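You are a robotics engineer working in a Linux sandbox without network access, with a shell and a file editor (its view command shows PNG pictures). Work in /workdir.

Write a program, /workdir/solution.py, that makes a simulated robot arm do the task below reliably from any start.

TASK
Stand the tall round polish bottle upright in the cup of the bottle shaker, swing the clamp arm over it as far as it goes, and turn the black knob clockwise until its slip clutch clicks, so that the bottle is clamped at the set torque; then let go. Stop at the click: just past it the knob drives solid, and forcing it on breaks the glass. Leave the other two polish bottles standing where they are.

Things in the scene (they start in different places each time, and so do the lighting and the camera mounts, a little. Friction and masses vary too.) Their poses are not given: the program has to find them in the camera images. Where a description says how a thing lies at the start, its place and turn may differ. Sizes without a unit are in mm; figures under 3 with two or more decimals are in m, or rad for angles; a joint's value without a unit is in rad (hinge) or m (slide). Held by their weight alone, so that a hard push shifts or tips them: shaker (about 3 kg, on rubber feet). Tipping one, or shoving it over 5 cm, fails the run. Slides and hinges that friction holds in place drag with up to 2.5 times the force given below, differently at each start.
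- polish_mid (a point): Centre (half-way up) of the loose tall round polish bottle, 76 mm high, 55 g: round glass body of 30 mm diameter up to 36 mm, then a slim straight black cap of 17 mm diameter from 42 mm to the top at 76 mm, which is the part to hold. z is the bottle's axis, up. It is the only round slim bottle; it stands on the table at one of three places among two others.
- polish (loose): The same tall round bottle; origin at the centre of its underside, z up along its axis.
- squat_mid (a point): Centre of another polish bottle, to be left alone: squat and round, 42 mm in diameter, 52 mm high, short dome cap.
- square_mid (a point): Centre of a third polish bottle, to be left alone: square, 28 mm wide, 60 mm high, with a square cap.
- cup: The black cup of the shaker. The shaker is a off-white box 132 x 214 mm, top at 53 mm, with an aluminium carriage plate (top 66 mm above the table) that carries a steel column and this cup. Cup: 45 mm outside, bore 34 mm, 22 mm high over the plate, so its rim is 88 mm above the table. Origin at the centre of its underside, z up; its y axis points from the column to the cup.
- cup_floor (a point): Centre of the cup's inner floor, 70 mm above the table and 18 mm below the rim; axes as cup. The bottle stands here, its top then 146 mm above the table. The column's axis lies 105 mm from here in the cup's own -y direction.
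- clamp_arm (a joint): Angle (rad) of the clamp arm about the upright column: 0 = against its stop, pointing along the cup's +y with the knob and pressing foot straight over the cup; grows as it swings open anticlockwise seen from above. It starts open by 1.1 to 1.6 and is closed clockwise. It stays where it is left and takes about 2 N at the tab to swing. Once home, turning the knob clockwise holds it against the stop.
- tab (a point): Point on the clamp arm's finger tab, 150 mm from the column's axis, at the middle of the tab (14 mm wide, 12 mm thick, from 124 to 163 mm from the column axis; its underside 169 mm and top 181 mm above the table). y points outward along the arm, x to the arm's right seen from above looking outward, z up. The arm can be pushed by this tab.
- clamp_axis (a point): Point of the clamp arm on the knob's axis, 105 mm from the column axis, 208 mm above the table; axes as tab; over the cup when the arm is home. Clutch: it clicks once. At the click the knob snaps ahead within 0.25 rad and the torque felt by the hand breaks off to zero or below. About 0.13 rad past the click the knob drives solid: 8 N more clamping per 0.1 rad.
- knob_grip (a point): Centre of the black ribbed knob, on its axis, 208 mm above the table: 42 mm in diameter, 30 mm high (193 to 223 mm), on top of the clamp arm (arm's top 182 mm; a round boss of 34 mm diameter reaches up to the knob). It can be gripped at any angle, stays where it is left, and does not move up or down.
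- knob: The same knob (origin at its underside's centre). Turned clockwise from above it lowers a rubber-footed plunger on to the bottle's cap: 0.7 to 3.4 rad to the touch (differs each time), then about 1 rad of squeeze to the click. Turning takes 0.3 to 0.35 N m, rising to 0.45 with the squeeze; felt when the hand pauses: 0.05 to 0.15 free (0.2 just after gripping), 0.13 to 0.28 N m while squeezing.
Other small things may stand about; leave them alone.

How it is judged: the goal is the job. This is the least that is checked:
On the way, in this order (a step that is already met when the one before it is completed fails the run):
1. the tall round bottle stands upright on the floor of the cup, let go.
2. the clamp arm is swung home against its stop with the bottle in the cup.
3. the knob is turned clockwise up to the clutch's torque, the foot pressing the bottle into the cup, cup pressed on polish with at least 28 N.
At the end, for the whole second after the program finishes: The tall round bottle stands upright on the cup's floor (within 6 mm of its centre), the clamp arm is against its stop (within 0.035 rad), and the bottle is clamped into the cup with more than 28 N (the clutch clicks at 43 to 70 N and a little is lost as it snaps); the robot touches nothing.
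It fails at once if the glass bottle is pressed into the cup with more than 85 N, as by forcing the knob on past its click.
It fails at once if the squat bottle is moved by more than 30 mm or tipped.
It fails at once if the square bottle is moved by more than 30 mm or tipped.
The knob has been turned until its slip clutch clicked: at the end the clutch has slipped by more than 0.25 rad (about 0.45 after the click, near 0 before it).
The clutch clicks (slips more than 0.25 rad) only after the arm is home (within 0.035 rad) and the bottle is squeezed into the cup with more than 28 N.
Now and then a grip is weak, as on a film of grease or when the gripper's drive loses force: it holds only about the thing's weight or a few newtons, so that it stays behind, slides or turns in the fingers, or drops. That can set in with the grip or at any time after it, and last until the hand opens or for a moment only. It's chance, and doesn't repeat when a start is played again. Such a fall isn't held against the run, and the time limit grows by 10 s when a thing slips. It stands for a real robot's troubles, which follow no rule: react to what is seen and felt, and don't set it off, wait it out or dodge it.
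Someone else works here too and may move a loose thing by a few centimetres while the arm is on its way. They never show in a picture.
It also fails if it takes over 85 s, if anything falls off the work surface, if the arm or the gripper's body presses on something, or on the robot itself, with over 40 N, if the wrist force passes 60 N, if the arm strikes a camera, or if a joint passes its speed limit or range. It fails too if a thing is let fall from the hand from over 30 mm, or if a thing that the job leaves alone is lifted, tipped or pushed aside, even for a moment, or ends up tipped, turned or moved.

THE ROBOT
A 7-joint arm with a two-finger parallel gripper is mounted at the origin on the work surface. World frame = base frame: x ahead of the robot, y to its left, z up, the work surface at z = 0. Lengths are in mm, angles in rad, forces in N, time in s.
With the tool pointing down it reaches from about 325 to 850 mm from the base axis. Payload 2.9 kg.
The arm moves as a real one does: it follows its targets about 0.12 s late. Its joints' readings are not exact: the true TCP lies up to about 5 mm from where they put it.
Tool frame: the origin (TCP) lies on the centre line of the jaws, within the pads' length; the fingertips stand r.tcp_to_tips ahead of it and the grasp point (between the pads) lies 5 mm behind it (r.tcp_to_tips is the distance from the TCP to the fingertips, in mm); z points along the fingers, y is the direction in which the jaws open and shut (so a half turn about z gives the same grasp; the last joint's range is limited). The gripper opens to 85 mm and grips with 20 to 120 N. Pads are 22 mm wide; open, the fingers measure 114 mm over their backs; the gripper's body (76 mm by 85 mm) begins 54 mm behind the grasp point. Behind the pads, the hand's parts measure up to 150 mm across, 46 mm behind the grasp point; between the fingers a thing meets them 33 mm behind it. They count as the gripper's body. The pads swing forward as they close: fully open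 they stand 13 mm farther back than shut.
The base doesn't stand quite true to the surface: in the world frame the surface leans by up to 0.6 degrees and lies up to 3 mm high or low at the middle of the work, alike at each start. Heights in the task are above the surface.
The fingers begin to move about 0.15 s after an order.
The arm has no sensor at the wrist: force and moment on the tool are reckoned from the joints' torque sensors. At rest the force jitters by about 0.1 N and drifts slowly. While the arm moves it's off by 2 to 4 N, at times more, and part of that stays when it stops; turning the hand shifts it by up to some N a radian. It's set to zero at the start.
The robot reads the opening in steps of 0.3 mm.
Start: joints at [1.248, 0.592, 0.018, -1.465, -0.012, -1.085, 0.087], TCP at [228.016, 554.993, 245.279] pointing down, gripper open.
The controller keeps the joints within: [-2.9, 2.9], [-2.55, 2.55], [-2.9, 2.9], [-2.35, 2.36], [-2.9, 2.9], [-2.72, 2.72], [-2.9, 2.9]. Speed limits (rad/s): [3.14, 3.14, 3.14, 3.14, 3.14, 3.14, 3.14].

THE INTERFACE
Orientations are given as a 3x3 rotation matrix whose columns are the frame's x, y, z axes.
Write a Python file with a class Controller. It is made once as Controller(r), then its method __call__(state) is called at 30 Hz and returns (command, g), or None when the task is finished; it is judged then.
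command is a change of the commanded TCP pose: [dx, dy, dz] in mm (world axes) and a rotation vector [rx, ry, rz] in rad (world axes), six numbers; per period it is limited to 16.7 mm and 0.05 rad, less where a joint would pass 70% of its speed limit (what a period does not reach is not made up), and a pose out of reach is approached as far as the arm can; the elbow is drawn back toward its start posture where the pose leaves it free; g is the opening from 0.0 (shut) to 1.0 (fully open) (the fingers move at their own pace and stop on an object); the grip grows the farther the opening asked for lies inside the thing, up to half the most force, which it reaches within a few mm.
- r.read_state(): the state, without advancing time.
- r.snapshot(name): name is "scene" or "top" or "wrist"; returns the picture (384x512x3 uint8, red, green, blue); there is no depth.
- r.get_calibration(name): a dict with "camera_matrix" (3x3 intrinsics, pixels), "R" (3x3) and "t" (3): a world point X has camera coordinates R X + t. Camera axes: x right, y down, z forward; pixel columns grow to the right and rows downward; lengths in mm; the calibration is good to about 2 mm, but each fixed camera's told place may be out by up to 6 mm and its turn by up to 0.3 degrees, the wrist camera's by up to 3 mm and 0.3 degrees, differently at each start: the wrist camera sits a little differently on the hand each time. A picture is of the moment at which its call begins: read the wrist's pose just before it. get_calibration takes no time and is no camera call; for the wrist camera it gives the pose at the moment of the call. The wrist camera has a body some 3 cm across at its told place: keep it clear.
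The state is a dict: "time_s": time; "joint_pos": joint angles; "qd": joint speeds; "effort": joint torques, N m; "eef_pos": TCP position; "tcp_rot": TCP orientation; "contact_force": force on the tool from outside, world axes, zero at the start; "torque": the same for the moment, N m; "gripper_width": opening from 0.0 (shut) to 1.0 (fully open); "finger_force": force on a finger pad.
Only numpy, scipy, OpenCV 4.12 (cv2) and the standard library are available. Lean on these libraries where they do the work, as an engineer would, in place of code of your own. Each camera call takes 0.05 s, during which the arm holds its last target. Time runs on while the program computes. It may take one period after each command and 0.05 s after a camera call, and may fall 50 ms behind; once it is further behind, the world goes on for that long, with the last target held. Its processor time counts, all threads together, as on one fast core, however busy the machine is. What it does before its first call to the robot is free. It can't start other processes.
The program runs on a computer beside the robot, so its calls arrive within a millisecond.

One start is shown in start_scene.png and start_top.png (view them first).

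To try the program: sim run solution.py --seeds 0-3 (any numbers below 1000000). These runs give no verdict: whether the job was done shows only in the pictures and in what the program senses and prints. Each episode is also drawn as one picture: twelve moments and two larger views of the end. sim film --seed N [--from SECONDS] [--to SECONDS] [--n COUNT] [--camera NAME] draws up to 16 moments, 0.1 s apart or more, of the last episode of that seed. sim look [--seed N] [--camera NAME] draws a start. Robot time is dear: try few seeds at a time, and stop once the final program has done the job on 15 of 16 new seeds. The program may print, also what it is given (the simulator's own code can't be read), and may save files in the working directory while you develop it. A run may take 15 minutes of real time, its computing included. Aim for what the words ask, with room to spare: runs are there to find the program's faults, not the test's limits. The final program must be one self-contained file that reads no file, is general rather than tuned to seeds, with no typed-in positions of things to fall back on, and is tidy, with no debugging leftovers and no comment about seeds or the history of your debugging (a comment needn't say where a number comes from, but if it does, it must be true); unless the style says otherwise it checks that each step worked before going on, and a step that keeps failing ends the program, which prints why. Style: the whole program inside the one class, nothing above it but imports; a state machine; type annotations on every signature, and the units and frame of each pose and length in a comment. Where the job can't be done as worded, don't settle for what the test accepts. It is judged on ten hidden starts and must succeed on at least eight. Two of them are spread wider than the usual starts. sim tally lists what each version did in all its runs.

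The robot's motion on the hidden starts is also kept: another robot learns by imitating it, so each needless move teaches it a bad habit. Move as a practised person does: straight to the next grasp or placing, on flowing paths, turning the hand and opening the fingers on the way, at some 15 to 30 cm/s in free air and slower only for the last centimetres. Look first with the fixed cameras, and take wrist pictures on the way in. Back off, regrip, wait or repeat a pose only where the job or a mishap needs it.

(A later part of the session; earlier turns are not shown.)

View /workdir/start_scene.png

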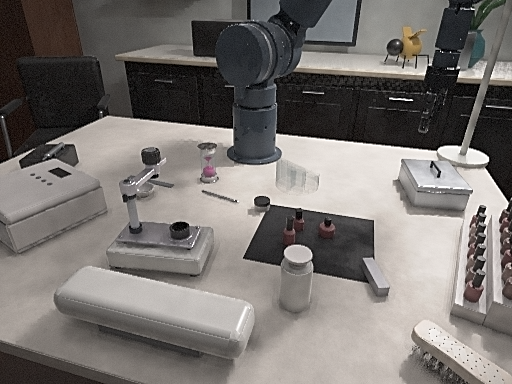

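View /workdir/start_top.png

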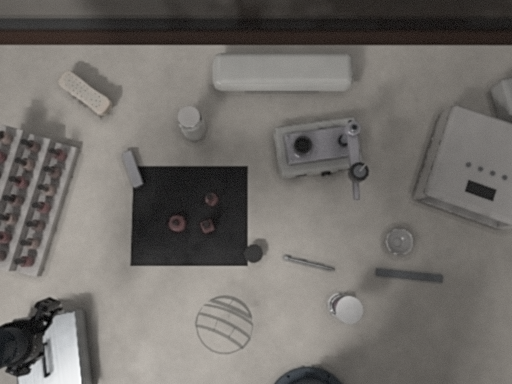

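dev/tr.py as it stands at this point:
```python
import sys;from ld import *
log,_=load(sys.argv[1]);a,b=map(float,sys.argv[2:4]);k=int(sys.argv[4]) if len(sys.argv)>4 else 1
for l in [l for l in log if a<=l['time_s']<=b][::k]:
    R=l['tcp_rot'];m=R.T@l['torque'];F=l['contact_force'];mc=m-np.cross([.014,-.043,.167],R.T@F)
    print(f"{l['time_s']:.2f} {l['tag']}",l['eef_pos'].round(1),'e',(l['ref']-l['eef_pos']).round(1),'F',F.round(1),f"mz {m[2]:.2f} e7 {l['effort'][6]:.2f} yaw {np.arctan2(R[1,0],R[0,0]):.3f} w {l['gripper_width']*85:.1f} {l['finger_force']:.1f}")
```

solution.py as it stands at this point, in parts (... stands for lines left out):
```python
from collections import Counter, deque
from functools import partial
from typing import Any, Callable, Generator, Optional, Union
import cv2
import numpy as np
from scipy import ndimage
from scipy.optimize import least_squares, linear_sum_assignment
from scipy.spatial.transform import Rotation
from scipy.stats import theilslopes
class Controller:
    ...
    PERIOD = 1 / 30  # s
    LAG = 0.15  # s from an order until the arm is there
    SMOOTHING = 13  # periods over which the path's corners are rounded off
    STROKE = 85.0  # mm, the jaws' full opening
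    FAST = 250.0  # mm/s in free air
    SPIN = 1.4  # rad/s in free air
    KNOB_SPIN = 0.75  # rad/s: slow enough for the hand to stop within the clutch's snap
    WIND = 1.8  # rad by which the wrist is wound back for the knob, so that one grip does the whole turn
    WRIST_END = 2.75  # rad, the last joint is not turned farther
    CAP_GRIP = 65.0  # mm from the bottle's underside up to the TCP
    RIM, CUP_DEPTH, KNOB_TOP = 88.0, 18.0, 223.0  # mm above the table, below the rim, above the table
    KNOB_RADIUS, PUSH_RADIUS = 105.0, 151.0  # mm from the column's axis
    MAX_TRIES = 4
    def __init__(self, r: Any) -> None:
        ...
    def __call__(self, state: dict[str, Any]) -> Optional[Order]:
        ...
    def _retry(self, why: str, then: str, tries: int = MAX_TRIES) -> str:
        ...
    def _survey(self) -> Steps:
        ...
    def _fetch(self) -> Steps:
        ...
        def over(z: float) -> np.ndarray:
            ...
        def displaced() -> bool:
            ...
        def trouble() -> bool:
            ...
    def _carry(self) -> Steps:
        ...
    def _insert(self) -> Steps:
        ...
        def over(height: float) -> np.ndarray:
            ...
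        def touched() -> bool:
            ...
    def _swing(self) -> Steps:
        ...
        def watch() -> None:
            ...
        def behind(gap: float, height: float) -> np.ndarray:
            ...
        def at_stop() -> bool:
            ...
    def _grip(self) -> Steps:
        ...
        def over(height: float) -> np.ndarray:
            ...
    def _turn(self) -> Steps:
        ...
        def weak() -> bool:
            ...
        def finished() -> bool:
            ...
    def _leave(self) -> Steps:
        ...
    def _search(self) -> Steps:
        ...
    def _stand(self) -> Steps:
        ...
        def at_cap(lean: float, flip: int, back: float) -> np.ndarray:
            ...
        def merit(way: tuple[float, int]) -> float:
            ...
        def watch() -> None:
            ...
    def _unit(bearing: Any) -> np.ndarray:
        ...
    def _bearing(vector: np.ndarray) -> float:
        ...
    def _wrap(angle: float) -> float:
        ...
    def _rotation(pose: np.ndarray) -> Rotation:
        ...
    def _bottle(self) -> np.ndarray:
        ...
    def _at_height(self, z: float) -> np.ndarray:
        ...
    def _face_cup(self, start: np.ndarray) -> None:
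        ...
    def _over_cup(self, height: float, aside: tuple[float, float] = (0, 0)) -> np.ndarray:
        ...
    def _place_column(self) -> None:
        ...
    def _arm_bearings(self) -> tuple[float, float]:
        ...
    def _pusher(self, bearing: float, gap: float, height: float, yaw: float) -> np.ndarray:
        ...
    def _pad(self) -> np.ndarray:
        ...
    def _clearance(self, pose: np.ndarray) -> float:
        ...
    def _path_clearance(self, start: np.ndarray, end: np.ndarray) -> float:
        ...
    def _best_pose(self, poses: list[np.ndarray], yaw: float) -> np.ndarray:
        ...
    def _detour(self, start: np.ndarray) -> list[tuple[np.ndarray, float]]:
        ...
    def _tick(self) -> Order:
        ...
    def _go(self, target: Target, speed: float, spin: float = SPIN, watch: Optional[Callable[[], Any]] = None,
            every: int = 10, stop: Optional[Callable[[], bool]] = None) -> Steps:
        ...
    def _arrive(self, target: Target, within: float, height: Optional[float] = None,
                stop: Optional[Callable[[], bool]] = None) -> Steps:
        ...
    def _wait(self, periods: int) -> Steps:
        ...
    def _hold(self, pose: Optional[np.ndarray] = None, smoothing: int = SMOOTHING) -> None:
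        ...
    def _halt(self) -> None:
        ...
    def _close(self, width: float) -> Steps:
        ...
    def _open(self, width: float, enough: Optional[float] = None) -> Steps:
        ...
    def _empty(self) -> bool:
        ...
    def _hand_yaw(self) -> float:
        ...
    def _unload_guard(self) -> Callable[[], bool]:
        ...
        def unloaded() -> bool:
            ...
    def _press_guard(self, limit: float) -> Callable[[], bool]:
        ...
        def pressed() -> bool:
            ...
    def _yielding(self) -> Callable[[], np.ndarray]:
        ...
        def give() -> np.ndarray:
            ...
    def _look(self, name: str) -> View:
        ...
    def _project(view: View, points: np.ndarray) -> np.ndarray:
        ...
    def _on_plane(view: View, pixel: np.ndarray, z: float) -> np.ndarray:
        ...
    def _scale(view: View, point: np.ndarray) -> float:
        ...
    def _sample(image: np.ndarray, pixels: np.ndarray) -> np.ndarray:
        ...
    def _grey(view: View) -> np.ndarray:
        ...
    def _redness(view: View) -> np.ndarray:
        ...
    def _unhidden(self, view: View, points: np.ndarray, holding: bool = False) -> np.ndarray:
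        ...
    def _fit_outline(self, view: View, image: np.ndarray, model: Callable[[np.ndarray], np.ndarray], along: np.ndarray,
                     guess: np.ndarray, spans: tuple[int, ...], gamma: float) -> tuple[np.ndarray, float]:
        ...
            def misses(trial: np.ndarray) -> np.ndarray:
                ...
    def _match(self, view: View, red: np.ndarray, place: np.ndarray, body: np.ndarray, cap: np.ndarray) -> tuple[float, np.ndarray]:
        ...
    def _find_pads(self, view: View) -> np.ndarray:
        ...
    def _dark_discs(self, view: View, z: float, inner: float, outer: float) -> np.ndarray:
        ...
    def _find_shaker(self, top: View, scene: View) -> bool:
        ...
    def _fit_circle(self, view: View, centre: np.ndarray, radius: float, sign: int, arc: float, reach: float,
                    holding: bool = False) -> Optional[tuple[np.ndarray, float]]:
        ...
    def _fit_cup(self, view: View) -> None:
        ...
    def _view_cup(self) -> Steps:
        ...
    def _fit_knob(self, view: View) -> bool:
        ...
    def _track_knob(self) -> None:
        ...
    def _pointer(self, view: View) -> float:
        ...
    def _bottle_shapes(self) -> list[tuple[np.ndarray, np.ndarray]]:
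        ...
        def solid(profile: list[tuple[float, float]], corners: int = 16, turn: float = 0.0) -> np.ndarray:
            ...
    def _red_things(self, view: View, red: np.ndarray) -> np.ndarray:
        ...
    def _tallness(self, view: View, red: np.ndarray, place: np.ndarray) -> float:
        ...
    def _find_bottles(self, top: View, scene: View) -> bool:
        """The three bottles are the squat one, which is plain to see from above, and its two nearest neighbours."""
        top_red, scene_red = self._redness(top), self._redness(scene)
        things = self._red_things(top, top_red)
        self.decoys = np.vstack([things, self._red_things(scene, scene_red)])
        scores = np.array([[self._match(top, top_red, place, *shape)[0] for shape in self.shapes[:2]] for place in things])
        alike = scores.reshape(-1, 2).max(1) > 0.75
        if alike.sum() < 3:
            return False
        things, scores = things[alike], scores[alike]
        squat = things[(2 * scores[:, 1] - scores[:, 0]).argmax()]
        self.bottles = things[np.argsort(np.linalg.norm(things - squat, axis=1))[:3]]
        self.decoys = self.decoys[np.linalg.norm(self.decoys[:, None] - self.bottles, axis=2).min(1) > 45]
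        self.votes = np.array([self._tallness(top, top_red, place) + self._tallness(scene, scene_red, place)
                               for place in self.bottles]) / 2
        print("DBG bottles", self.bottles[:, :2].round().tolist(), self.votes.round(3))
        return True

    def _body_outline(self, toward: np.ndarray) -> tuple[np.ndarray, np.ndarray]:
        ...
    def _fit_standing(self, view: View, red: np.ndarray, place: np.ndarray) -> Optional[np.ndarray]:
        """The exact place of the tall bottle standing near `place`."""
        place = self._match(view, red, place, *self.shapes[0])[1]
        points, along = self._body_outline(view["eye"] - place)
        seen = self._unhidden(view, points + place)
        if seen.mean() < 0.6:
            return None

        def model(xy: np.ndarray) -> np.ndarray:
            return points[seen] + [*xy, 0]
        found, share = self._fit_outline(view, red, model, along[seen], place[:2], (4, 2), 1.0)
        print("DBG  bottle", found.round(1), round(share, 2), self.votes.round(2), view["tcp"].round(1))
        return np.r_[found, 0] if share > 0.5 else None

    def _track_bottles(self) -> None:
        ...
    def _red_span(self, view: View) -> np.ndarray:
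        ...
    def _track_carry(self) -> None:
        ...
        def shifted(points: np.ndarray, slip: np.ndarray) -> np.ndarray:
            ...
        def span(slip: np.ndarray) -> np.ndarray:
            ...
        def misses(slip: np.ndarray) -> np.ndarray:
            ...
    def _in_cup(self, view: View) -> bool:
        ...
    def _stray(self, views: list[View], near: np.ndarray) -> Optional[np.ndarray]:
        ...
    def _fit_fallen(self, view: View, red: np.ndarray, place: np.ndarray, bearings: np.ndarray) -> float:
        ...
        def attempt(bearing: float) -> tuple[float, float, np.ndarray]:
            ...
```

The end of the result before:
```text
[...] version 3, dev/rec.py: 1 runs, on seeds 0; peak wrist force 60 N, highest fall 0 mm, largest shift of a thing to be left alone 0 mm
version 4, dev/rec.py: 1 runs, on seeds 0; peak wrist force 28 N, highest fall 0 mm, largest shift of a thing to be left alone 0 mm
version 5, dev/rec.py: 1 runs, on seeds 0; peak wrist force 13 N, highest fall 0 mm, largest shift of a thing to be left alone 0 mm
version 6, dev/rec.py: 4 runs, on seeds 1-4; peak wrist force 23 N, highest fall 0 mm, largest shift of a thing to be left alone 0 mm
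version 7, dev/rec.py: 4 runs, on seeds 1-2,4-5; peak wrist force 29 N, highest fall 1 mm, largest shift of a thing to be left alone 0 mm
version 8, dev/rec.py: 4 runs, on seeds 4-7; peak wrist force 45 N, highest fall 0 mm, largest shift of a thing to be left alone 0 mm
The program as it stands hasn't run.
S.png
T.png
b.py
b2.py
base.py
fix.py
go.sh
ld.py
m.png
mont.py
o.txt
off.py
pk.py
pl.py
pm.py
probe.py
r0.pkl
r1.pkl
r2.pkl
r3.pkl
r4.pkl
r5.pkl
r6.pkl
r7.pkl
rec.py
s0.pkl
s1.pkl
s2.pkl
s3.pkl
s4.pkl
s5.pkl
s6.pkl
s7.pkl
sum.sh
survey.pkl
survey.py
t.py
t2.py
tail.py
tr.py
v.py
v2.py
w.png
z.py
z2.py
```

```bash
cd /workdir && cat -n solution.py | sed -n '664,693p;900,1100p'
```

```bash
cd /workdir && cat dev/o.txt | grep -v "DBG  bottle" | cut -c1-160 | sed -n 1,200p; python3 dev/tr.py r6 3.5 9.5 2
```

```text
   664	            offset = fixed + turning * np.exp(1j * self._hand_yaw())
   665	            felt = self.state["contact_force"] - [offset.real, offset.imag, vertical]
   666	            return np.clip(felt * [0.3, 0.3, 0.2], -5, 5)
   667	        return give
   668	
   669	    # ---------------------------------------------------------------- pictures
   670	
   671	    def _look(self, name: str) -> View:
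   672	        """Take a picture. `eye` is the camera's place; `lens` maps a world ray from it to homogeneous pixels."""
   673	        state, camera = self.r.read_state(), self.r.get_calibration(name)
   674	        eye = -camera["R"].T @ camera["t"]
   675	        if name == "wrist":
   676	            eye -= state["tcp_rot"] @ self.mount
   677	        return {"rgb": self.r.snapshot(name).astype(np.float32), "eye": eye, "focal": camera["camera_matrix"][0, 0],
   678	                "lens": camera["camera_matrix"] @ camera["R"], "tcp": state["eef_pos"], "rot": state["tcp_rot"],
   679	                "width": state["gripper_width"] * self.STROKE}
   680	
   681	    @staticmethod
   682	    def _project(view: View, points: np.ndarray) -> np.ndarray:
   683	        rays = (points - view["eye"]) @ view["lens"].T
   684	        return rays[..., :2] / rays[..., 2:]
   685	
   686	    @staticmethod
   687	    def _on_plane(view: View, pixel: np.ndarray, z: float) -> np.ndarray:
   688	        """The world point at height z (mm) that is seen at `pixel`."""
   689	        ray = np.linalg.solve(view["lens"], np.r_[pixel, 1.0])
   690	        return view["eye"] + ray * (z - view["eye"][2]) / ray[2]
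   691	
   692	    @staticmethod
   693	    def _scale(view: View, point: np.ndarray) -> float:
   900	                (solid([(21, 0), (21, 22), (8.5, 32)]), solid([(8.5, 32), (8.5, 50)])),
   901	                *[(solid([(19, 0), (19, 31)], 4, turn), solid([(10, 32), (10, 60)], 4, turn)) for turn in np.arange(6) * np.pi / 12]]
   902	
   903	    def _red_things(self, view: View, red: np.ndarray) -> np.ndarray:
   904	        """Places on the table, within the arm's reach, of the red patches of a bottle's size."""
   905	        count, _, stats, centres = cv2.connectedComponentsWithStats((red > 0.045).astype(np.uint8))
   906	        places = []
   907	        for i in np.flatnonzero(stats[1:count, cv2.CC_STAT_AREA] > 15) + 1:
   908	            middle = self._on_plane(view, centres[i], 22.0)
   909	            area = stats[i, cv2.CC_STAT_AREA] / self._scale(view, middle) ** 2  # mm^2
   910	            if 150 < area < 3200 and 200 < np.linalg.norm(middle[:2]) < 870:
   911	                places.append(middle * [1, 1, 0])
   912	        return np.array(places).reshape(-1, 3)
   913	
   914	    def _tallness(self, view: View, red: np.ndarray, place: np.ndarray) -> float:
   915	        """How much better the tall bottle's shape fits at `place` than the others'; 0 if it is half hidden."""
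   916	        scores = [self._match(view, red, place, *shape)[0] for shape in self.shapes]
   917	        return float(np.clip(scores[0] - max(scores[1:]), -0.06, 0.06)) if max(scores) > 0.86 else 0.0
   918	
   919	    def _find_bottles(self, top: View, scene: View) -> bool:
   920	        """The three bottles are the squat one, which is plain to see from above, and its two nearest neighbours."""
   921	        top_red, scene_red = self._redness(top), self._redness(scene)
   922	        things = self._red_things(top, top_red)
   923	        self.decoys = np.vstack([things, self._red_things(scene, scene_red)])
   924	        scores = np.array([[self._match(top, top_red, place, *shape)[0] for shape in self.shapes[:2]] for place in things])
   925	        alike = scores.reshape(-1, 2).max(1) > 0.75
   926	        if alike.sum() < 3:
   927	            return False
   928	        things, scores = things[alike], scores[alike]
   929	        squat = things[(2 * scores[:, 1] - scores[:, 0]).argmax()]
   930	        self.bottles = things[np.argsort(np.linalg.norm(things - squat, axis=1))[:3]]
   931	        self.decoys = self.decoys[np.linalg.norm(self.decoys[:, None] - self.bottles, axis=2).min(1) > 45]
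   932	        self.votes = np.array([self._tallness(top, top_red, place) + self._tallness(scene, scene_red, place)
   933	                               for place in self.bottles]) / 2
   934	        print("DBG bottles", self.bottles[:, :2].round().tolist(), self.votes.round(3))
   935	        return True
   936	
   937	    def _body_outline(self, toward: np.ndarray) -> tuple[np.ndarray, np.ndarray]:
   938	        """Points and directions (mm, from the bottle's place) of the red body's outline for a camera lying `toward`."""
   939	        half = np.arccos(min(15 / np.linalg.norm(toward[:2]), 1.0))
   940	        shoulder, side = half + np.linspace(0, 0.7, 6), np.linspace(5, 31, 8)
   941	        angles = self._bearing(toward) + np.r_[np.linspace(-half, half, 24), shoulder, -shoulder, [half] * 8, [-half] * 8]
   942	        points = np.c_[15 * self._unit(angles), np.r_[[0.0] * 24, [36.0] * 12, side, side]]
   943	        along = np.c_[self._unit(angles + np.pi / 2), np.zeros(len(angles))]
   944	        along[36:44], along[44:] = (0, 0, 1), (0, 0, -1)
   945	        return points, along
   946	
   947	    def _fit_standing(self, view: View, red: np.ndarray, place: np.ndarray) -> Optional[np.ndarray]:
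   948	        """The exact place of the tall bottle standing near `place`."""
   949	        place = self._match(view, red, place, *self.shapes[0])[1]
   950	        points, along = self._body_outline(view["eye"] - place)
   951	        seen = self._unhidden(view, points + place)
   952	        if seen.mean() < 0.6:
   953	            return None
   954	
   955	        def model(xy: np.ndarray) -> np.ndarray:
   956	            return points[seen] + [*xy, 0]
   957	        found, share = self._fit_outline(view, red, model, along[seen], place[:2], (4, 2), 1.0)
   958	        print("DBG  bottle", found.round(1), round(share, 2), self.votes.round(2), view["tcp"].round(1))
   959	        return np.r_[found, 0] if share > 0.5 else None
   960	
   961	    def _track_bottles(self) -> None:
   962	        """Follow the three bottles in a wrist picture, and add to the evidence on which is the tall one."""
   963	        view = self._look("wrist")
   964	        red = self._redness(view)
   965	        places = self._red_things(view, red)
   966	        apart = np.linalg.norm(self.bottles[:, None] - places, axis=2)
   967	        for i, j in zip(*linear_sum_assignment(np.sqrt(np.minimum(apart, 90)))):
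   968	            if apart[i, j] < 90 and self._unhidden(view, places[j] + self.shapes[0][0]).mean() > 0.7:
   969	                if abs(self.votes[i]) < 0.15:
   970	                    self.votes[i] += self._tallness(view, red, places[j])
   971	                found = self._fit_standing(view, red, places[j]) if i == self.votes.argmax() else places[j]
   972	                if found is not None:
   973	                    self.bottles[i] = found
   974	
   975	    def _red_span(self, view: View) -> np.ndarray:
   976	        """Tool x (mm) at which the rays to the held bottle's neck and foot cross the level of its underside."""
   977	        line = np.arange(-45, 60, 0.25)
   978	        points = np.c_[line, np.zeros(len(line)), np.full(len(line), self.CAP_GRIP)] @ view["rot"].T + view["tcp"]
   979	        red = self._sample(self._redness(view), self._project(view, points)[None])[0]
   980	        runs, count = ndimage.label(red > max(0.25 * red.max(), 0.025))
   981	        longest = runs == 1 + np.bincount(runs, minlength=2)[1:].argmax()
   982	        return line[longest][[0, -1]] if count else self.span
   983	
   984	    def _track_carry(self) -> None:
   985	        """Near the cup, see from a wrist picture where it is, and whether the bottle has slid or turned in the fingers."""
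   986	        apart = np.linalg.norm((self.cup - self.state["eef_pos"])[:2])
   987	        if apart > 170:
   988	            return
   989	        view = self._look("wrist")
   990	        self._fit_cup(view)
   991	        if apart > 90:
   992	            return  # red bottles may still lie behind the held one
   993	        eye = view["rot"].T @ (view["eye"] - view["tcp"])
   994	
   995	        def shifted(points: np.ndarray, slip: np.ndarray) -> np.ndarray:
   996	            return Rotation.from_rotvec([0, slip[1], 0]).apply(points + [0, 0, slip[0]])
   997	
   998	        def span(slip: np.ndarray) -> np.ndarray:
   999	            rays = shifted(self.grasped + [(8.5, 0, -42), (15, 0, 0)], slip) - eye
  1000	            return eye[0] + rays[:, 0] * (self.CAP_GRIP - eye[2]) / rays[:, 2]
  1001	
  1002	        def misses(slip: np.ndarray) -> np.ndarray:
  1003	            return span(slip) - span(np.zeros(2)) - change
  1004	
  1005	        change = self._red_span(view) - self.span
  1006	        slide, pitch = least_squares(misses, [0, 0], bounds=([-10, -0.6], [30, 0.6]), x_scale=[1, 0.01], max_nfev=15).x
  1007	        print("DBG  held", change, round(slide, 1), round(pitch, 3), self.grasped.round(1))
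  1008	        slipped = abs(change).max() > 2.5
  1009	        self.pitch = pitch if slipped else 0.0
  1010	        self.held = shifted(self.grasped, np.array([slide, pitch]) * slipped)
  1011	
  1012	    def _in_cup(self, view: View) -> bool:
  1013	        """Whether the wrist picture shows the bottle upright in the cup."""
  1014	        floor = self.cup - [0, 0, self.CUP_DEPTH]
  1015	        body, cap = self.shapes[0]
  1016	        body = np.c_[body[:, :2], np.maximum(body[:, 2], self.CUP_DEPTH)]
  1017	        if self._unhidden(view, floor + body).mean() < 0.8:
  1018	            return False
  1019	        score, place = self._match(view, self._redness(view), floor, body, cap)
  1020	        print("DBG  in cup", round(score, 2), (place - floor).round(1))
  1021	        return score > 0.75 and np.linalg.norm(place - floor) < 9
  1022	
  1023	    def _stray(self, views: list[View], near: np.ndarray) -> Optional[np.ndarray]:
  1024	        """Place of the red thing nearest to `near` that is none of the known ones, from the first view that shows one."""
  1025	        known = np.vstack([self.decoys, np.delete(self.bottles, self.votes.argmax(), 0)])
  1026	        for view in views:
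  1027	            places = self._red_things(view, self._redness(view))
  1028	            places = places[np.linalg.norm(places[:, None] - known, axis=2).min(1) > 24]
  1029	            apart = np.linalg.norm((places - near)[:, :2], axis=1)
  1030	            if len(places) and apart.min() < 300:
  1031	                return places[apart.argmin()]
  1032	        return None
  1033	
  1034	    def _fit_fallen(self, view: View, red: np.ndarray, place: np.ndarray, bearings: np.ndarray) -> float:
  1035	        """Fit the bottle lying near `place`, its cap toward one of `bearings` or close to it; returns the correlation."""
  1036	        def attempt(bearing: float) -> tuple[float, float, np.ndarray]:
  1037	            turn = Rotation.from_euler("ZY", [bearing, np.pi / 2])
  1038	            body, cap = (turn.apply(part - [0, 0, 20]) + [0, 0, 15] for part in self.shapes[0])
  1039	            score, middle = self._match(view, red, place, body, cap)
  1040	            return score, bearing, middle
  1041	
  1042	        for step in (0.1, 0.035, 0.0):
  1043	            tried = [attempt(bearing) for bearing in bearings]
  1044	            score, bearing, middle = tried[int(np.argmax([result[0] for result in tried]))]
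  1045	            bearings = bearing + step * np.arange(-2, 3)
  1046	        if score > 0.8:
  1047	            self.lying, self.fallen = bearing, np.r_[middle[:2] - 20 * self._unit(bearing), 15]
  1048	        return score
```

```text
seed 4: ran (38.43 s, 0.16 s of it while the program computed)
  peaks (forces smoothed over 0.04 s; joint_speed as a share of its limit): {'wrist_N': 44.58, 'joint_speed': 0.45}
  printed:
    DBG mount [ 0.06936037 -1.17791323  2.24458291] 0.9333333333333333
    DBG bottles [[435.0, 358.0], [429.0, 241.0], [585.0, 400.0]] [-0.056 -0.012  0.028]
    DBG shaker [605.   97.5  88. ] [482.5  37.5 223. ] 1.7646136 (1.3192597989336843, 2.7332349971578953)
    DBG  circle 22.5 [611.3  96.3  84.8] 0.98 [598.7 244.6 173.2]
    DBG  cup [611.5  96.9  85.7]
    DBG  circle 22.5 [611.9  97.7  86.6] 0.98 [600.6 204.7 176.6]
    DBG  cup [611.8  97.5  86.2]
    DBG  circle 22.5 [612.2  97.9  86.5] 0.96 [604.  154.6 179.7]
    DBG  cup [612.1  97.8  86.4]
    DBG  held [-0.25  0.5 ] -0.9 0.014 [ 0.4 -0.  61.6]
    DBG  held [-0.5  -0.25] -0.9 0.001 [ 0.4 -0.  61.6]
    DBG floor [ 1.1 -0.5 -0. ] [612.1  97.8  86.4] [-6.4  1.3 34.5]
    8.6 s: the bottle touched the rim
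    DBG  held [-0.25  0.5 ] -0.9 0.014 [ 0.4 -0.  61.6]
    DBG floor [-1.7  1.7  0.1] [612.1  97.8  86.4] [-3.4 -0.4 21.2]
    11.2 s: the bottle touched the rim
    DBG  held [-0.25  0.75] -1.0 0.019 [ 0.4 -0.  61.6]
    DBG floor [ 2.7 -1.   0.5] [612.1  97.8  86.4] [-0.1  1.  18.9]
    13.0 s: the bottle touched the rim
    DBG  held [-0.25  0.5 ] -0.9 0.014 [ 0.4 -0.  61.6]
    DBG floor [-1.4  1.8  0.4] [612.1  97.8  86.4] [-1.  -0.  10.1]
    15.2 s: the bottle touched the rim
    DBG  held [-0.25  0.5 ] -0.9 0.014 [ 0.4 -0.  61.6]
    DBG floor [-2.8 -3.6  0.7] [612.1  97.8  86.4] [0. 0. 0.]
    17.2 s: the bottle touched the rim
    DBG  held [-0.25  0.75] -1.0 0.019 [ 0.4 -0.  61.6]
    DBG floor [2.7 1.5 0.6] [612.1  97.8  86.4] [ 1.4 -2.4  9.9]
    19.2 s: the bottle touched the rim
    DBG  held [-0.25  0.5 ] -0.9 0.014 [ 0.4 -0.  61.6]
    DBG floor [ -3.2   1.5 -13.7] [612.1  97.8  86.4] [ 1.6 -9.   3.5]
    DBG  in cup 0.87 [-2.1 -0.3  0. ]
    DBG  circle 13.0 [486.7  37.5 221.6] 0.92 [525.4  63.  241.3]
    DBG  circle 13.0 [488.2  38.  222.3] 0.96 [471.9  42.3 243. ]
    DBG  circle 13.0 [488.2  38.5 224.4] 0.9 [392.1   8.4 237.4]
    DBG stop True 1.76 0.1 1.3 1.43
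    DBG  circle 13.0 [610.5  97.4 225.1] 0.94 [591.3 110.6 251.5]
    DBG home 0.013
    DBG  circle 13.0 [610.4  97.2 224.8] 0.9 [613.8  98.7 223.8]
    DBG  circle 13.0 [610.4  97.5 225.6] 0.75 [611.6  95.4 210.9]
    DBG  circle 13.0 [610.1  96.9 224.9] 0.85 [610.2  98.6 211.4]
    DBG  circle 13.0 [609.7  97.1 225.1] 0.96 [611.3  98.3 210.7]
    DBG turned 3.25 True snap 0.188 ahead 0.178 q7 1.18
    done: the clutch clicked after 3.2 rad
    DBG  circle 13.0 [609.9  97.2 224.4] 0.98 [612.6  96.1 268.7]
seed 4 drawn, picture: /workdir/pics/film_21_4.png
1 run
seed 5: ran (21.7 s, 0.08 s of it while the program computed)
  peaks (forces smoothed over 0.04 s; joint_speed as a share of its limit): {'wrist_N': 15.21, 'joint_speed': 0.32}
  printed:
    DBG mount [ 1.58939148 -0.56529847  1.42870546] 1.0
    DBG bottles [[583.0, 294.0], [474.0, 320.0], [421.0, 292.0]] [-0.03 -0.01  0.03]
    DBG shaker [605.  95.  88.] [502.5  50.  223. ] 1.4569438 (1.4222697657848928, 2.5467013143626267)
    DBG  circle 22.5 [608.8  94.8  85.7] 0.98 [509.5 203.9 173.7]
    DBG  cup [608.7  95.2  86.4]
    DBG  circle 22.5 [608.6  96.   86.5] 0.92 [536.5 173.9 179. ]
    DBG  cup [608.6  95.9  86.6]
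    DBG  circle 22.5 [608.6  96.6  86.7] 0.92 [569.  137.7 183.6]
    DBG  cup [608.6  96.5  86.9]
    DBG  held [1.25 0.5 ] 2.4 -0.004 [ 0.5  0.  64.2]
    DBG  held [ 2.   -0.75] 5.9 -0.039 [ 0.5  0.  64.2]
    DBG floor [  0.1   0.  -14.9] [608.6  96.5  86.9] [-2.2  1.7 11.3]
    DBG  in cup 0.89 [ 0. -0.  0.]
    DBG  circle 13.0 [504.   48.7 221.4] 0.96 [524.4  71.  242.2]
    DBG  circle 13.0 [505.2  49.4 224.5] 0.85 [407.4  25.9 237.6]
    DBG stop True 2.13 1.3 1.43 1.14
    DBG  circle 13.0 [606.4  97.3 226.1] 0.94 [560.1 118.6 250.9]
    DBG  circle 13.0 [606.8  97.1 225.3] 0.98 [587.7 106.8 248.5]
    DBG home 0.018
    DBG  circle 13.0 [606.6  97.4 225.7] 0.98 [608.   98.  221.8]
    DBG  circle 13.0 [606.6  97.4 225.8] 0.92 [606.3  98.3 213. ]
    DBG  circle 13.0 [604.9  99.3 221.8] 0.96 [608.   96.5 213.3]
    DBG  circle 13.0 [604.8  99.  221.9] 0.96 [605.4 101.9 210.3]
    DBG turned 3.17 True snap 0.193 ahead 0.171 q7 1.12
    done: the clutch clicked after 3.2 rad
    DBG  circle 13.0 [605.3  99.  221.1] 0.98 [607.2  96.5 267.5]
seed 5 drawn, picture: /workdir/pics/film_22_5.png
1 run
seed 6: ran (26.68 s, 0.17 s of it while the program computed)
  peaks (forces smoothed over 0.04 s; joint_speed as a share of its limit): {'wrist_N': 30.55, 'joint_speed': 0.15}
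  printed:
    DBG mount [-0.48629072 -0.31009571 -2.16173309] 1.0
    DBG bottles [[551.0, 348.0], [427.0, 358.0], [443.0, 252.0]] [-0.06   0.031 -0.009]
    DBG shaker [580.   67.5  88. ] [465. -30. 223.] 1.2613257 (1.4731784999644857, 3.0748754356968044)
    DBG  circle 22.5 [582.5  67.8  84.4] 1.0 [507.9 220.3 170.8]
    DBG  cup [582.4  68.6  85.2]
    DBG  circle 22.5 [582.5  69.4  85.7] 1.0 [521.4 179.4 173. ]
    DBG  cup [582.5  69.2  85.6]
    DBG  circle 22.5 [582.5  69.8  85.6] 0.98 [541.8 143.1 179.8]
    DBG  cup [582.5  69.7  85.7]
    DBG  held [1.5  0.25] 3.0 -0.012 [-0.6 -0.  63.8]
    DBG  circle 22.5 [582.8  71.2  87.5] 0.96 [557.2 115.6 186.5]
    DBG  cup [582.6  70.5  86.2]
    DBG  held [ 1.   -0.25] 2.4 -0.017 [-0.6 -0.  63.8]
    DBG  held [1.25 0.  ] 2.7 -0.015 [-0.6 -0.  63.8]
    DBG floor [ 1.2 -0.4  2.6] [582.6  70.5  86.2] [-1.4  0.9 10.4]
    7.0 s: the bottle touched the rim
    DBG  held [0.75 1.  ] 0.7 0.013 [-0.6 -0.  63.8]
    DBG floor [-2.6  2.2  2.7] [582.6  70.5  86.2] [0. 0. 0.]
    8.8 s: the bottle touched the rim
    DBG  held [0.5  1.25] 0.0 0.021 [-0.6 -0.  63.8]
    DBG floor [ 3.7 -0.6  3. ] [582.6  70.5  86.2] [-2.3  1.4  7. ]
    10.5 s: the bottle touched the rim
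    DBG  held [0.75 1.  ] 0.7 0.013 [-0.6 -0.  63.8]
    DBG floor [-2.5  2.9  2.8] [582.6  70.5  86.2] [-0.2 -1.9  9.4]
    12.3 s: the bottle touched the rim
    DBG  held [0.75 1.  ] 0.7 0.013 [-0.6 -0.  63.8]
    DBG floor [-1.8 -3.7  2.9] [582.6  70.5  86.2] [0. 0. 0.]
    14.0 s: the bottle touched the rim
    DBG  held [0.5 1. ] 0.2 0.016 [-0.6 -0.  63.8]
    DBG floor [1.7 1.7 0.5] [582.6  70.5  86.2] [-4.  -4.5  6.5]
    16.4 s: the bottle touched the rim
    DBG  held [1.25 1.  ] 1.8 0.007 [-0.6 -0.  63.8]
    DBG floor [-4.5  1.3  2.7] [582.6  70.5  86.2] [0. 0. 0.]
    19.2 s: the bottle touched the rim
    DBG  held [0.75 1.  ] 0.7 0.013 [-0.6 -0.  63.8]
    DBG floor [ 2.6 -3.5  3.1] [582.6  70.5  86.2] [-0.8  2.3  6.1]
    22.1 s: the bottle touched the rim
    DBG  held [0.75 1.  ] 0.7 0.013 [-0.6 -0.  63.8]
    DBG floor [-0.9  3.4  2.7] [582.6  70.5  86.2] [-1.2 -2.2 14. ]
    23.9 s: the bottle touched the rim
    DBG  held [1. 1.] 1.3 0.01 [-0.6 -0.  63.8]
    25.3 s: the bottle does not go into the cup; giving up
seed 6 drawn, picture: /workdir/pics/film_23_6.png
1 run
seed 7: ran (21.22 s, 0.17 s of it while the program computed)
  peaks (forces smoothed over 0.04 s; joint_speed as a share of its limit): {'wrist_N': 21.59, 'joint_speed': 0.29}
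  printed:
    DBG mount [-0.47468595 -2.05608298 -0.81003567] 1.0
    DBG bottles [[447.0, 253.0], [475.0, 172.0], [465.0, 348.0]] [-0.059  0.018 -0.012]
    DBG shaker [677.5 -40.   88. ] [570. -95. 223.] 1.247548 (1.4310822133084848, 2.6563236476071665)
    DBG  circle 22.5 [686.  -41.   86.2] 0.92 [588.6  56.1 174.3]
    DBG  cup [685.8 -40.4  87. ]
    DBG  circle 22.5 [685.6 -40.9  85.5] 0.77 [617.2  27.  179.1]
    DBG  cup [685.5 -40.   87.1]
    DBG  circle 22.5 [685.1 -39.5  86.8] 0.75 [642.4   1.1 183. ]
    DBG  cup [685.2 -39.2  87.7]
    DBG  held [ 1.25 -0.5 ] 3.3 -0.026 [-2.9 -0.  64.8]
    DBG  held [ 1.  -0.5] 2.7 -0.023 [-2.9 -0.  64.8]
    DBG floor [  0.1  -0.8 -15. ] [685.2 -39.2  87.7] [-2.   1.   6.4]
    DBG  in cup 0.91 [ 0. -0.  0.]
    DBG  circle 13.0 [572.5 -93.3 224. ] 0.94 [604.2 -65.5 243. ]
    DBG  circle 13.0 [573.1 -93.2 224.4] 0.92 [549.  -85.3 244.8]
    DBG  circle 13.0 [573.5 -93.3 225. ] 0.98 [ 473.8 -110.3  239.7]
    DBG stop True 1.81 2.7 1.39 1.26
    DBG  circle 13.0 [683.4 -38.4 226.6] 0.98 [634.7  -5.4 252.7]
    DBG  circle 13.0 [683.4 -38.7 225.8] 0.94 [665.7 -25.8 250. ]
    DBG home 0.018
    DBG  circle 13.0 [683.1 -38.2 226.2] 0.98 [684.8 -38.2 221.6]
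    DBG  circle 13.0 [683.1 -38.2 226.4] 0.94 [683.1 -37.3 212.9]
    DBG  circle 13.0 [682.9 -38.2 225.9] 0.96 [684.2 -37.8 213.3]
    DBG  circle 13.0 [683.  -38.2 225.8] 0.98 [682.5 -37.9 213.2]
    DBG turned 1.80 True snap 0.158 ahead 0.127 q7 -0.11
    done: the clutch clicked after 1.8 rad
    DBG  circle 13.0 [682.7 -38.1 224.9] 0.98 [685.2 -39.8 269.1]
seed 7 drawn, picture: /workdir/pics/film_24_7.png
1 run
3.52 carry [434.  365.5  63.7] e [-0.8 -0.5  2.1] F [-0.6 -1.6  9.4] mz -0.20 e7 1.02 yaw 0.562 w 15.1 59.2
3.58 carry [434.  365.5  63.7] e [-0.8 -0.5  5.3] F [-1.  -1.2 11.1] mz -0.19 e7 1.00 yaw 0.562 w 15.1 59.3
3.65 carry [433.6 365.3  63.8] e [-0.4 -0.2 11.9] F [ 0.9 -1.5 -0.9] mz -0.11 e7 0.93 yaw 0.562 w 15.1 58.5
3.72 carry [433.2 365.   65.3] e [-0.   0.  20.6] F [-1.5 -0.4 -1.5] mz 0.15 e7 0.67 yaw 0.562 w 15.1 58.5
3.78 carry [434.4 366.   71.7] e [-1.2 -1.  26.7] F [ 0.9 -0.1 -2.9] mz 0.00 e7 0.81 yaw 0.562 w 15.1 58.4
3.85 carry [432.1 363.9  81.9] e [ 1.1  1.1 29.7] F [-0.5 -0.6 -4.3] mz -0.01 e7 0.85 yaw 0.562 w 15.1 58.4
3.92 carry [430.6 362.7  94.8] e [ 2.7  2.  29.8] F [ 0.   0.7 -2.3] mz 0.04 e7 0.80 yaw 0.562 w 15.1 58.4
3.98 carry [430.1 362.4 108.5] e [ 4.3  0.3 27.6] F [-1.  -1.6 -1.5] mz 0.09 e7 0.70 yaw 0.562 w 15.1 58.4
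4.05 carry [430.6 363.1 122.2] e [ 6.3 -5.7 22.6] F [ 0.8 -0.9  0.1] mz -0.17 e7 0.96 yaw 0.563 w 15.1 58.4
4.12 carry [431.4 363.4 134.6] e [ 10.3 -15.5  15.8] F [-0.3  1.4 -0.7] mz -0.04 e7 -0.25 yaw 0.565 w 15.1 58.4
4.18 carry [433.8 359.9 144.4] e [ 14.3 -24.9   9.2] F [-0.6  1.6 -0.6] mz -0.03 e7 -0.84 yaw 0.567 w 15.1 58.4
4.25 carry [439.1 351.9 151.2] e [ 16.2 -31.4   4.4] F [-1.5  1.3 -0.6] mz 0.16 e7 -1.10 yaw 0.568 w 15.1 58.4
4.32 carry [447.4 341.4 155.7] e [ 15.3 -35.7   1.9] F [-1.2  1.4 -0.8] mz 0.15 e7 -1.10 yaw 0.568 w 15.1 58.4
4.38 carry [457.4 329.2 159.1] e [ 12.6 -38.3   0.3] F [-0.6  1.1 -0.9] mz 0.26 e7 -1.21 yaw 0.566 w 15.1 58.4
4.45 carry [465.3 314.3 161. ] e [ 12.1 -38.3   0.4] F [ 0.4  0.7 -1.7] mz -0.03 e7 -0.90 yaw 0.566 w 15.1 58.4
4.52 carry [472.1 298.6 162.1] e [ 12.5 -37.5   1.1] F [-1.5 -0.   0.4] mz 0.23 e7 -1.19 yaw 0.565 w 15.1 58.4
4.58 carry [479.4 283.2 163.8] e [ 12.7 -36.9   1.3] F [-1.8 -1.1  0. ] mz 0.30 e7 -1.24 yaw 0.564 w 15.1 58.4
4.65 carry [486.8 267.8 165.6] e [ 12.6 -36.4   1.3] F [-0.4 -0.   0.6] mz 0.05 e7 -0.96 yaw 0.564 w 15.1 58.4
4.72 carry [494.3 252.4 167.6] e [ 12.4 -35.8   1.3] F [-1.   0.  -1.4] mz 0.17 e7 -1.10 yaw 0.563 w 15.1 58.4
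4.78 carry [501.6 236.7 169.4] e [ 12.5 -34.9   1.3] F [0.8 0.3 0.1] mz -0.08 e7 -0.85 yaw 0.562 w 15.1 58.4
4.85 carry [507.9 220.3 170.8] e [ 13.5 -33.3   1.9] F [-0.   0.5  0.4] mz 0.05 e7 -0.98 yaw 0.561 w 15.1 58.4
4.97 carry [516.4 193.  172.1] e [ 12.4 -20.8   2.3] F [ 0.1 -4.1  0.2] mz 0.15 e7 -1.07 yaw 0.553 w 15.1 58.4
5.03 carry [518.7 185.4 172.4] e [ 17.6 -28.1   3.9] F [-0.9  4.2 -0.1] mz -0.08 e7 -0.84 yaw 0.560 w 15.1 58.4
5.15 carry [531.2 159.7 176. ] e [ 12.7 -17.1   1.9] F [ 1.8 -1.6 -0.7] mz -0.06 e7 -0.81 yaw 0.554 w 15.1 58.5
5.22 carry [536.1 150.8 177.9] e [ 15.5 -22.9   1.5] F [-2.4  0.5 -0.7] mz 0.31 e7 -1.23 yaw 0.555 w 15.1 58.5
5.28 carry [541.8 143.1 179.8] e [ 17.6 -29.8   1. ] F [-2.   2.8 -0.9] mz 0.27 e7 -1.24 yaw 0.561 w 15.1 58.5
5.40 carry [554.9 119.  185.3] e [ 12.2 -20.1  -3.1] F [ 1.  -2.4 -0. ] mz 0.02 e7 -0.91 yaw 0.554 w 15.1 58.5
5.52 carry [564.8 104.5 188.3] e [  9.1 -18.1  -5.4] F [ 0.4 -0.   0.1] mz 0.12 e7 -0.96 yaw 0.558 w 15.1 58.5
5.58 carry [568.9  95.  188.2] e [ 10.  -17.6  -6. ] F [-0.4 -1.7 -0.6] mz -0.05 e7 -0.84 yaw 0.558 w 15.1 58.5
5.70 insert [576.7  81.2 185.8] e [ 5.1 -8.8 -5.9] F [-0.1 -1.1 -0.3] mz 0.10 e7 -0.97 yaw 0.557 w 15.1 58.5
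5.77 insert [579.7  76.7 183.9] e [ 3.2 -6.  -7.6] F [-1.9  1.   0.8] mz 0.36 e7 -1.17 yaw 0.560 w 15.1 58.5
5.83 insert [581.7  72.5 180.5] e [ 1.4 -1.9 -8.3] F [ 0.8 -0.9  1.1] mz -0.06 e7 -0.77 yaw 0.560 w 15.1 58.5
5.90 insert [580.9  69.3 175.7] e [ 2.2  1.5 -7.5] F [ 0.7 -0.7 -0.1] mz -0.09 e7 -0.70 yaw 0.560 w 15.1 58.5
5.97 insert [580.9  69.5 171.4] e [ 2.2  1.3 -6.7] F [-0.8  0.1 -0.4] mz 0.02 e7 -0.83 yaw 0.561 w 15.1 58.5
6.03 insert [584.   71.2 168. ] e [-0.9 -0.4 -6.4] F [0.7 1.  0.4] mz -0.05 e7 -0.59 yaw 0.563 w 15.1 58.5
6.10 insert [585.9  72.1 165. ] e [-2.8 -1.2 -5.8] F [-1.  -1.2  1.7] mz 0.15 e7 -0.51 yaw 0.564 w 15.1 58.5
6.17 insert [587.3  72.4 162.7] e [-4.1 -1.6 -5.2] F [ 1.5 -1.2  1.1] mz -0.15 e7 -0.13 yaw 0.565 w 15.1 58.5
6.23 insert [586.3  72.3 160.3] e [-3.2 -1.4 -3.8] F [0.7 0.2 1. ] mz -0.09 e7 -0.26 yaw 0.565 w 15.1 58.5
6.30 insert [584.1  71.6 157.8] e [-1.  -0.8 -2.1] F [0.7 0.1 0.3] mz -0.18 e7 -0.31 yaw 0.564 w 15.1 58.5
6.37 insert [582.6  70.5 156.3] e [ 0.5  0.3 -1. ] F [-0.1 -0.3 -0.5] mz -0.03 e7 -0.57 yaw 0.563 w 15.1 58.5
6.43 insert [582.2  69.7 155.6] e [ 0.9  1.2 -0.6] F [-0.7 -1.3  0.2] mz 0.07 e7 -0.60 yaw 0.562 w 15.1 58.5
6.50 insert [582.5  69.8 155.3] e [ 0.6  1.  -0.3] F [-0.3 -1.4 -0.3] mz 0.04 e7 -0.26 yaw 0.562 w 15.1 58.5
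6.57 insert [582.6  70.4 154.8] e [0.5 0.4 0.1] F [-0.4 -0.6 -0.5] mz 0.05 e7 0.24 yaw 0.564 w 15.1 58.5
6.63 insert [582.7  70.8 154.4] e [0.4 0.  0.2] F [ 0.  -1.1 -0.6] mz -0.00 e7 0.86 yaw 0.566 w 15.1 58.5
6.70 insert [582.7  70.9 154.3] e [ 0.4 -0.1 -0.1] F [ 0.6 -1.4 -0.5] mz -0.14 e7 0.92 yaw 0.565 w 15.1 58.5
6.77 insert [582.7  71.2 154.2] e [ 0.4 -0.4 -0.9] F [ 0.6 -0.5 -0.7] mz -0.14 e7 0.95 yaw 0.565 w 15.1 58.5
6.83 insert [582.9  70.8 154.1] e [ 0.2  0.1 -1.8] F [ 0.8 -0.6 -1. ] mz -0.12 e7 0.93 yaw 0.564 w 15.1 58.5
6.90 insert [583.2  70.4 153.6] e [-0.1  0.5 -2.3] F [ 0.2 -1.1 -0. ] mz -0.10 e7 0.89 yaw 0.563 w 15.1 58.5
6.97 insert [584.2  70.5 152.9] e [-1.1  0.3 -2.7] F [ 0.4 -0.1  2.8] mz -0.08 e7 0.91 yaw 0.563 w 15.1 58.6
7.03 insert [584.   70.4 152.4] e [0.1 0.1 0.3] F [-2.6  0.1 14.1] mz 0.11 e7 0.72 yaw 0.563 w 15.1 59.7
7.10 insert [584.   70.3 152.2] e [0.2 0.1 0.8] F [-3.1 -0.3 16.2] mz 0.14 e7 0.67 yaw 0.563 w 15.1 60.1
7.17 insert [584.1  70.4 152.2] e [0.1 0.1 1.8] F [-3.3 -0.7 16.3] mz 0.16 e7 0.67 yaw 0.563 w 15.1 60.1
7.23 insert [584.1  70.3 152.1] e [0.1 0.1 3.4] F [-3.8 -0.3 17.7] mz 0.13 e7 0.69 yaw 0.563 w 15.1 60.3
7.30 insert [584.1  70.3 152.1] e [0.  0.1 5.2] F [-4.   0.1 18.4] mz 0.11 e7 0.74 yaw 0.563 w 15.1 60.3
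7.37 insert [584.2  70.3 152.1] e [-0.   0.1  6.5] F [-4.4 -0.1 19.2] mz 0.12 e7 0.69 yaw 0.563 w 15.1 60.4
7.43 insert [584.2  70.4 152.1] e [-0.1  0.1  7.3] F [-4.4  0.1 19.6] mz 0.07 e7 0.74 yaw 0.563 w 15.1 60.5
7.50 insert [584.   70.3 152.1] e [0.2 0.2 7.4] F [-0.9 -1.  14.1] mz 0.06 e7 0.78 yaw 0.563 w 15.1 59.9
7.57 insert [583.1  70.3 152.5] e [1.1 0.2 7.1] F [ 2.2 -1.6  1.3] mz -0.14 e7 0.95 yaw 0.563 w 15.1 58.5
7.63 insert [581.   70.3 152.8] e [3.2 0.2 6.8] F [ 1.7 -1.1  0.1] mz -0.34 e7 1.13 yaw 0.563 w 15.1 58.5
7.70 insert [579.4  70.2 154.5] e [4.8 0.2 5.1] F [ 0.2  0.8 -0.1] mz -0.20 e7 1.01 yaw 0.562 w 15.1 58.5
7.77 insert [580.7  70.1 157.7] e [3.4 0.3 1.9] F [ 0.  -1.2 -2. ] mz -0.04 e7 0.87 yaw 0.563 w 15.1 58.5
7.88 insert [585.8  70.7 163.8] e [-1.7 -0.2 -4.3] F [-0.2 -0.1 -0. ] mz 0.12 e7 0.69 yaw 0.563 w 15.1 58.5
7.95 insert [586.9  71.  165.1] e [-3.1 -0.3 -5.7] F [-0.2 -0.9  0.1] mz 0.08 e7 0.75 yaw 0.563 w 15.1 58.5
8.02 insert [586.6  71.1 165.2] e [-3.5 -0.1 -6. ] F [-0.5 -1.3 -0.5] mz 0.00 e7 0.82 yaw 0.563 w 15.1 58.5
8.08 insert [586.8  71.1 165.4] e [-4.4  0.3 -6.8] F [-0.8 -1.1 -0.2] mz 0.15 e7 0.69 yaw 0.562 w 15.1 58.5
8.15 insert [586.2  70.9 165.3] e [-4.4  0.8 -7.4] F [-0.1 -1.1  0.1] mz 0.21 e7 0.57 yaw 0.562 w 15.1 58.5
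8.22 insert [583.6  70.4 163.1] e [-2.1  1.5 -6.3] F [ 0.5 -1.1  0.6] mz -0.20 e7 1.02 yaw 0.562 w 15.1 58.5
8.28 insert [582.1  70.  160.6] e [-0.7  1.9 -4.6] F [ 0.3  0.1 -0. ] mz -0.12 e7 0.96 yaw 0.561 w 15.1 58.5
8.35 insert [581.5  69.8 159.3] e [-0.1  2.1 -3.9] F [0.5 0.2 0.3] mz -0.12 e7 0.92 yaw 0.560 w 15.1 58.5
8.42 insert [581.8  70.3 158.8] e [-0.4  1.7 -3.7] F [ 0.5 -0.   0.6] mz -0.10 e7 0.93 yaw 0.560 w 15.1 58.5
8.48 insert [582.3  71.9 158.5] e [-0.9  0.1 -3.5] F [-0.  -1.3  0.7] mz -0.00 e7 0.82 yaw 0.561 w 15.1 58.5
8.55 insert [582.5  73.1 158.2] e [-1.1 -1.2 -3.2] F [ 0.3 -1.   0.8] mz -0.05 e7 0.84 yaw 0.563 w 15.1 58.5
8.62 insert [582.3  73.7 157.5] e [-0.9 -1.7 -2.6] F [ 0.3 -0.4  1.4] mz -0.06 e7 0.81 yaw 0.564 w 15.1 58.5
8.68 insert [581.7  73.6 156.1] e [-0.3 -1.7 -1.1] F [ 0.4 -0.1  0.9] mz -0.05 e7 0.59 yaw 0.564 w 15.1 58.5
8.75 insert [580.7  73.3 153.9] e [ 0.7 -1.3  1.1] F [ 0.7 -0.7  1.1] mz -0.15 e7 0.32 yaw 0.564 w 15.1 58.5
8.82 insert [580.3  73.1 152.7] e [0. 0. 0.] F [-0.8 -1.   9.3] mz 0.00 e7 -0.24 yaw 0.564 w 15.1 59.4
8.88 insert [580.4  73.  152.5] e [-0.1  0.1  0.3] F [-1.  -1.5 14.8] mz -0.04 e7 -0.22 yaw 0.564 w 15.1 60.0
8.95 insert [580.5  73.  152.5] e [-0.1  0.1  1. ] F [-0.9 -0.6 15.6] mz -0.04 e7 -0.08 yaw 0.564 w 15.1 60.2
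9.02 insert [580.5  73.  152.5] e [-0.2  0.1  2.3] F [-0.6 -0.7 15.5] mz -0.06 e7 0.01 yaw 0.564 w 15.1 60.2
9.08 insert [580.5  73.  152.5] e [-0.1  0.1  4. ] F [-0.5 -0.6 15.2] mz -0.09 e7 0.14 yaw 0.564 w 15.1 60.2
9.15 insert [580.5  73.  152.5] e [-0.2  0.1  5.6] F [-0.5 -0.8 15.1] mz -0.09 e7 0.26 yaw 0.564 w 15.1 60.2
9.22 insert [580.5  73.  152.5] e [-0.1  0.1  6.7] F [-0.6 -0.9 14.9] mz -0.09 e7 0.36 yaw 0.564 w 15.1 60.2
9.28 insert [580.5  73.  152.5] e [-0.1  0.1  7.1] F [-0.5 -1.2 14.9] mz -0.11 e7 0.51 yaw 0.564 w 15.1 60.2
9.35 insert [580.5  73.  152.5] e [-0.1  0.1  7.1] F [ 0.4 -1.4 12.2] mz -0.12 e7 0.64 yaw 0.564 w 15.1 59.9
9.42 insert [579.4  73.  152.8] e [1.  0.1 6.8] F [ 1.9 -1.8  1.7] mz -0.28 e7 0.93 yaw 0.564 w 15.1 58.7
9.48 insert [577.4  72.8 153.3] e [2.9 0.3 6.3] F [ 0.9 -1.5 -0.7] mz -0.20 e7 1.02 yaw 0.564 w 15.1 58.5
```

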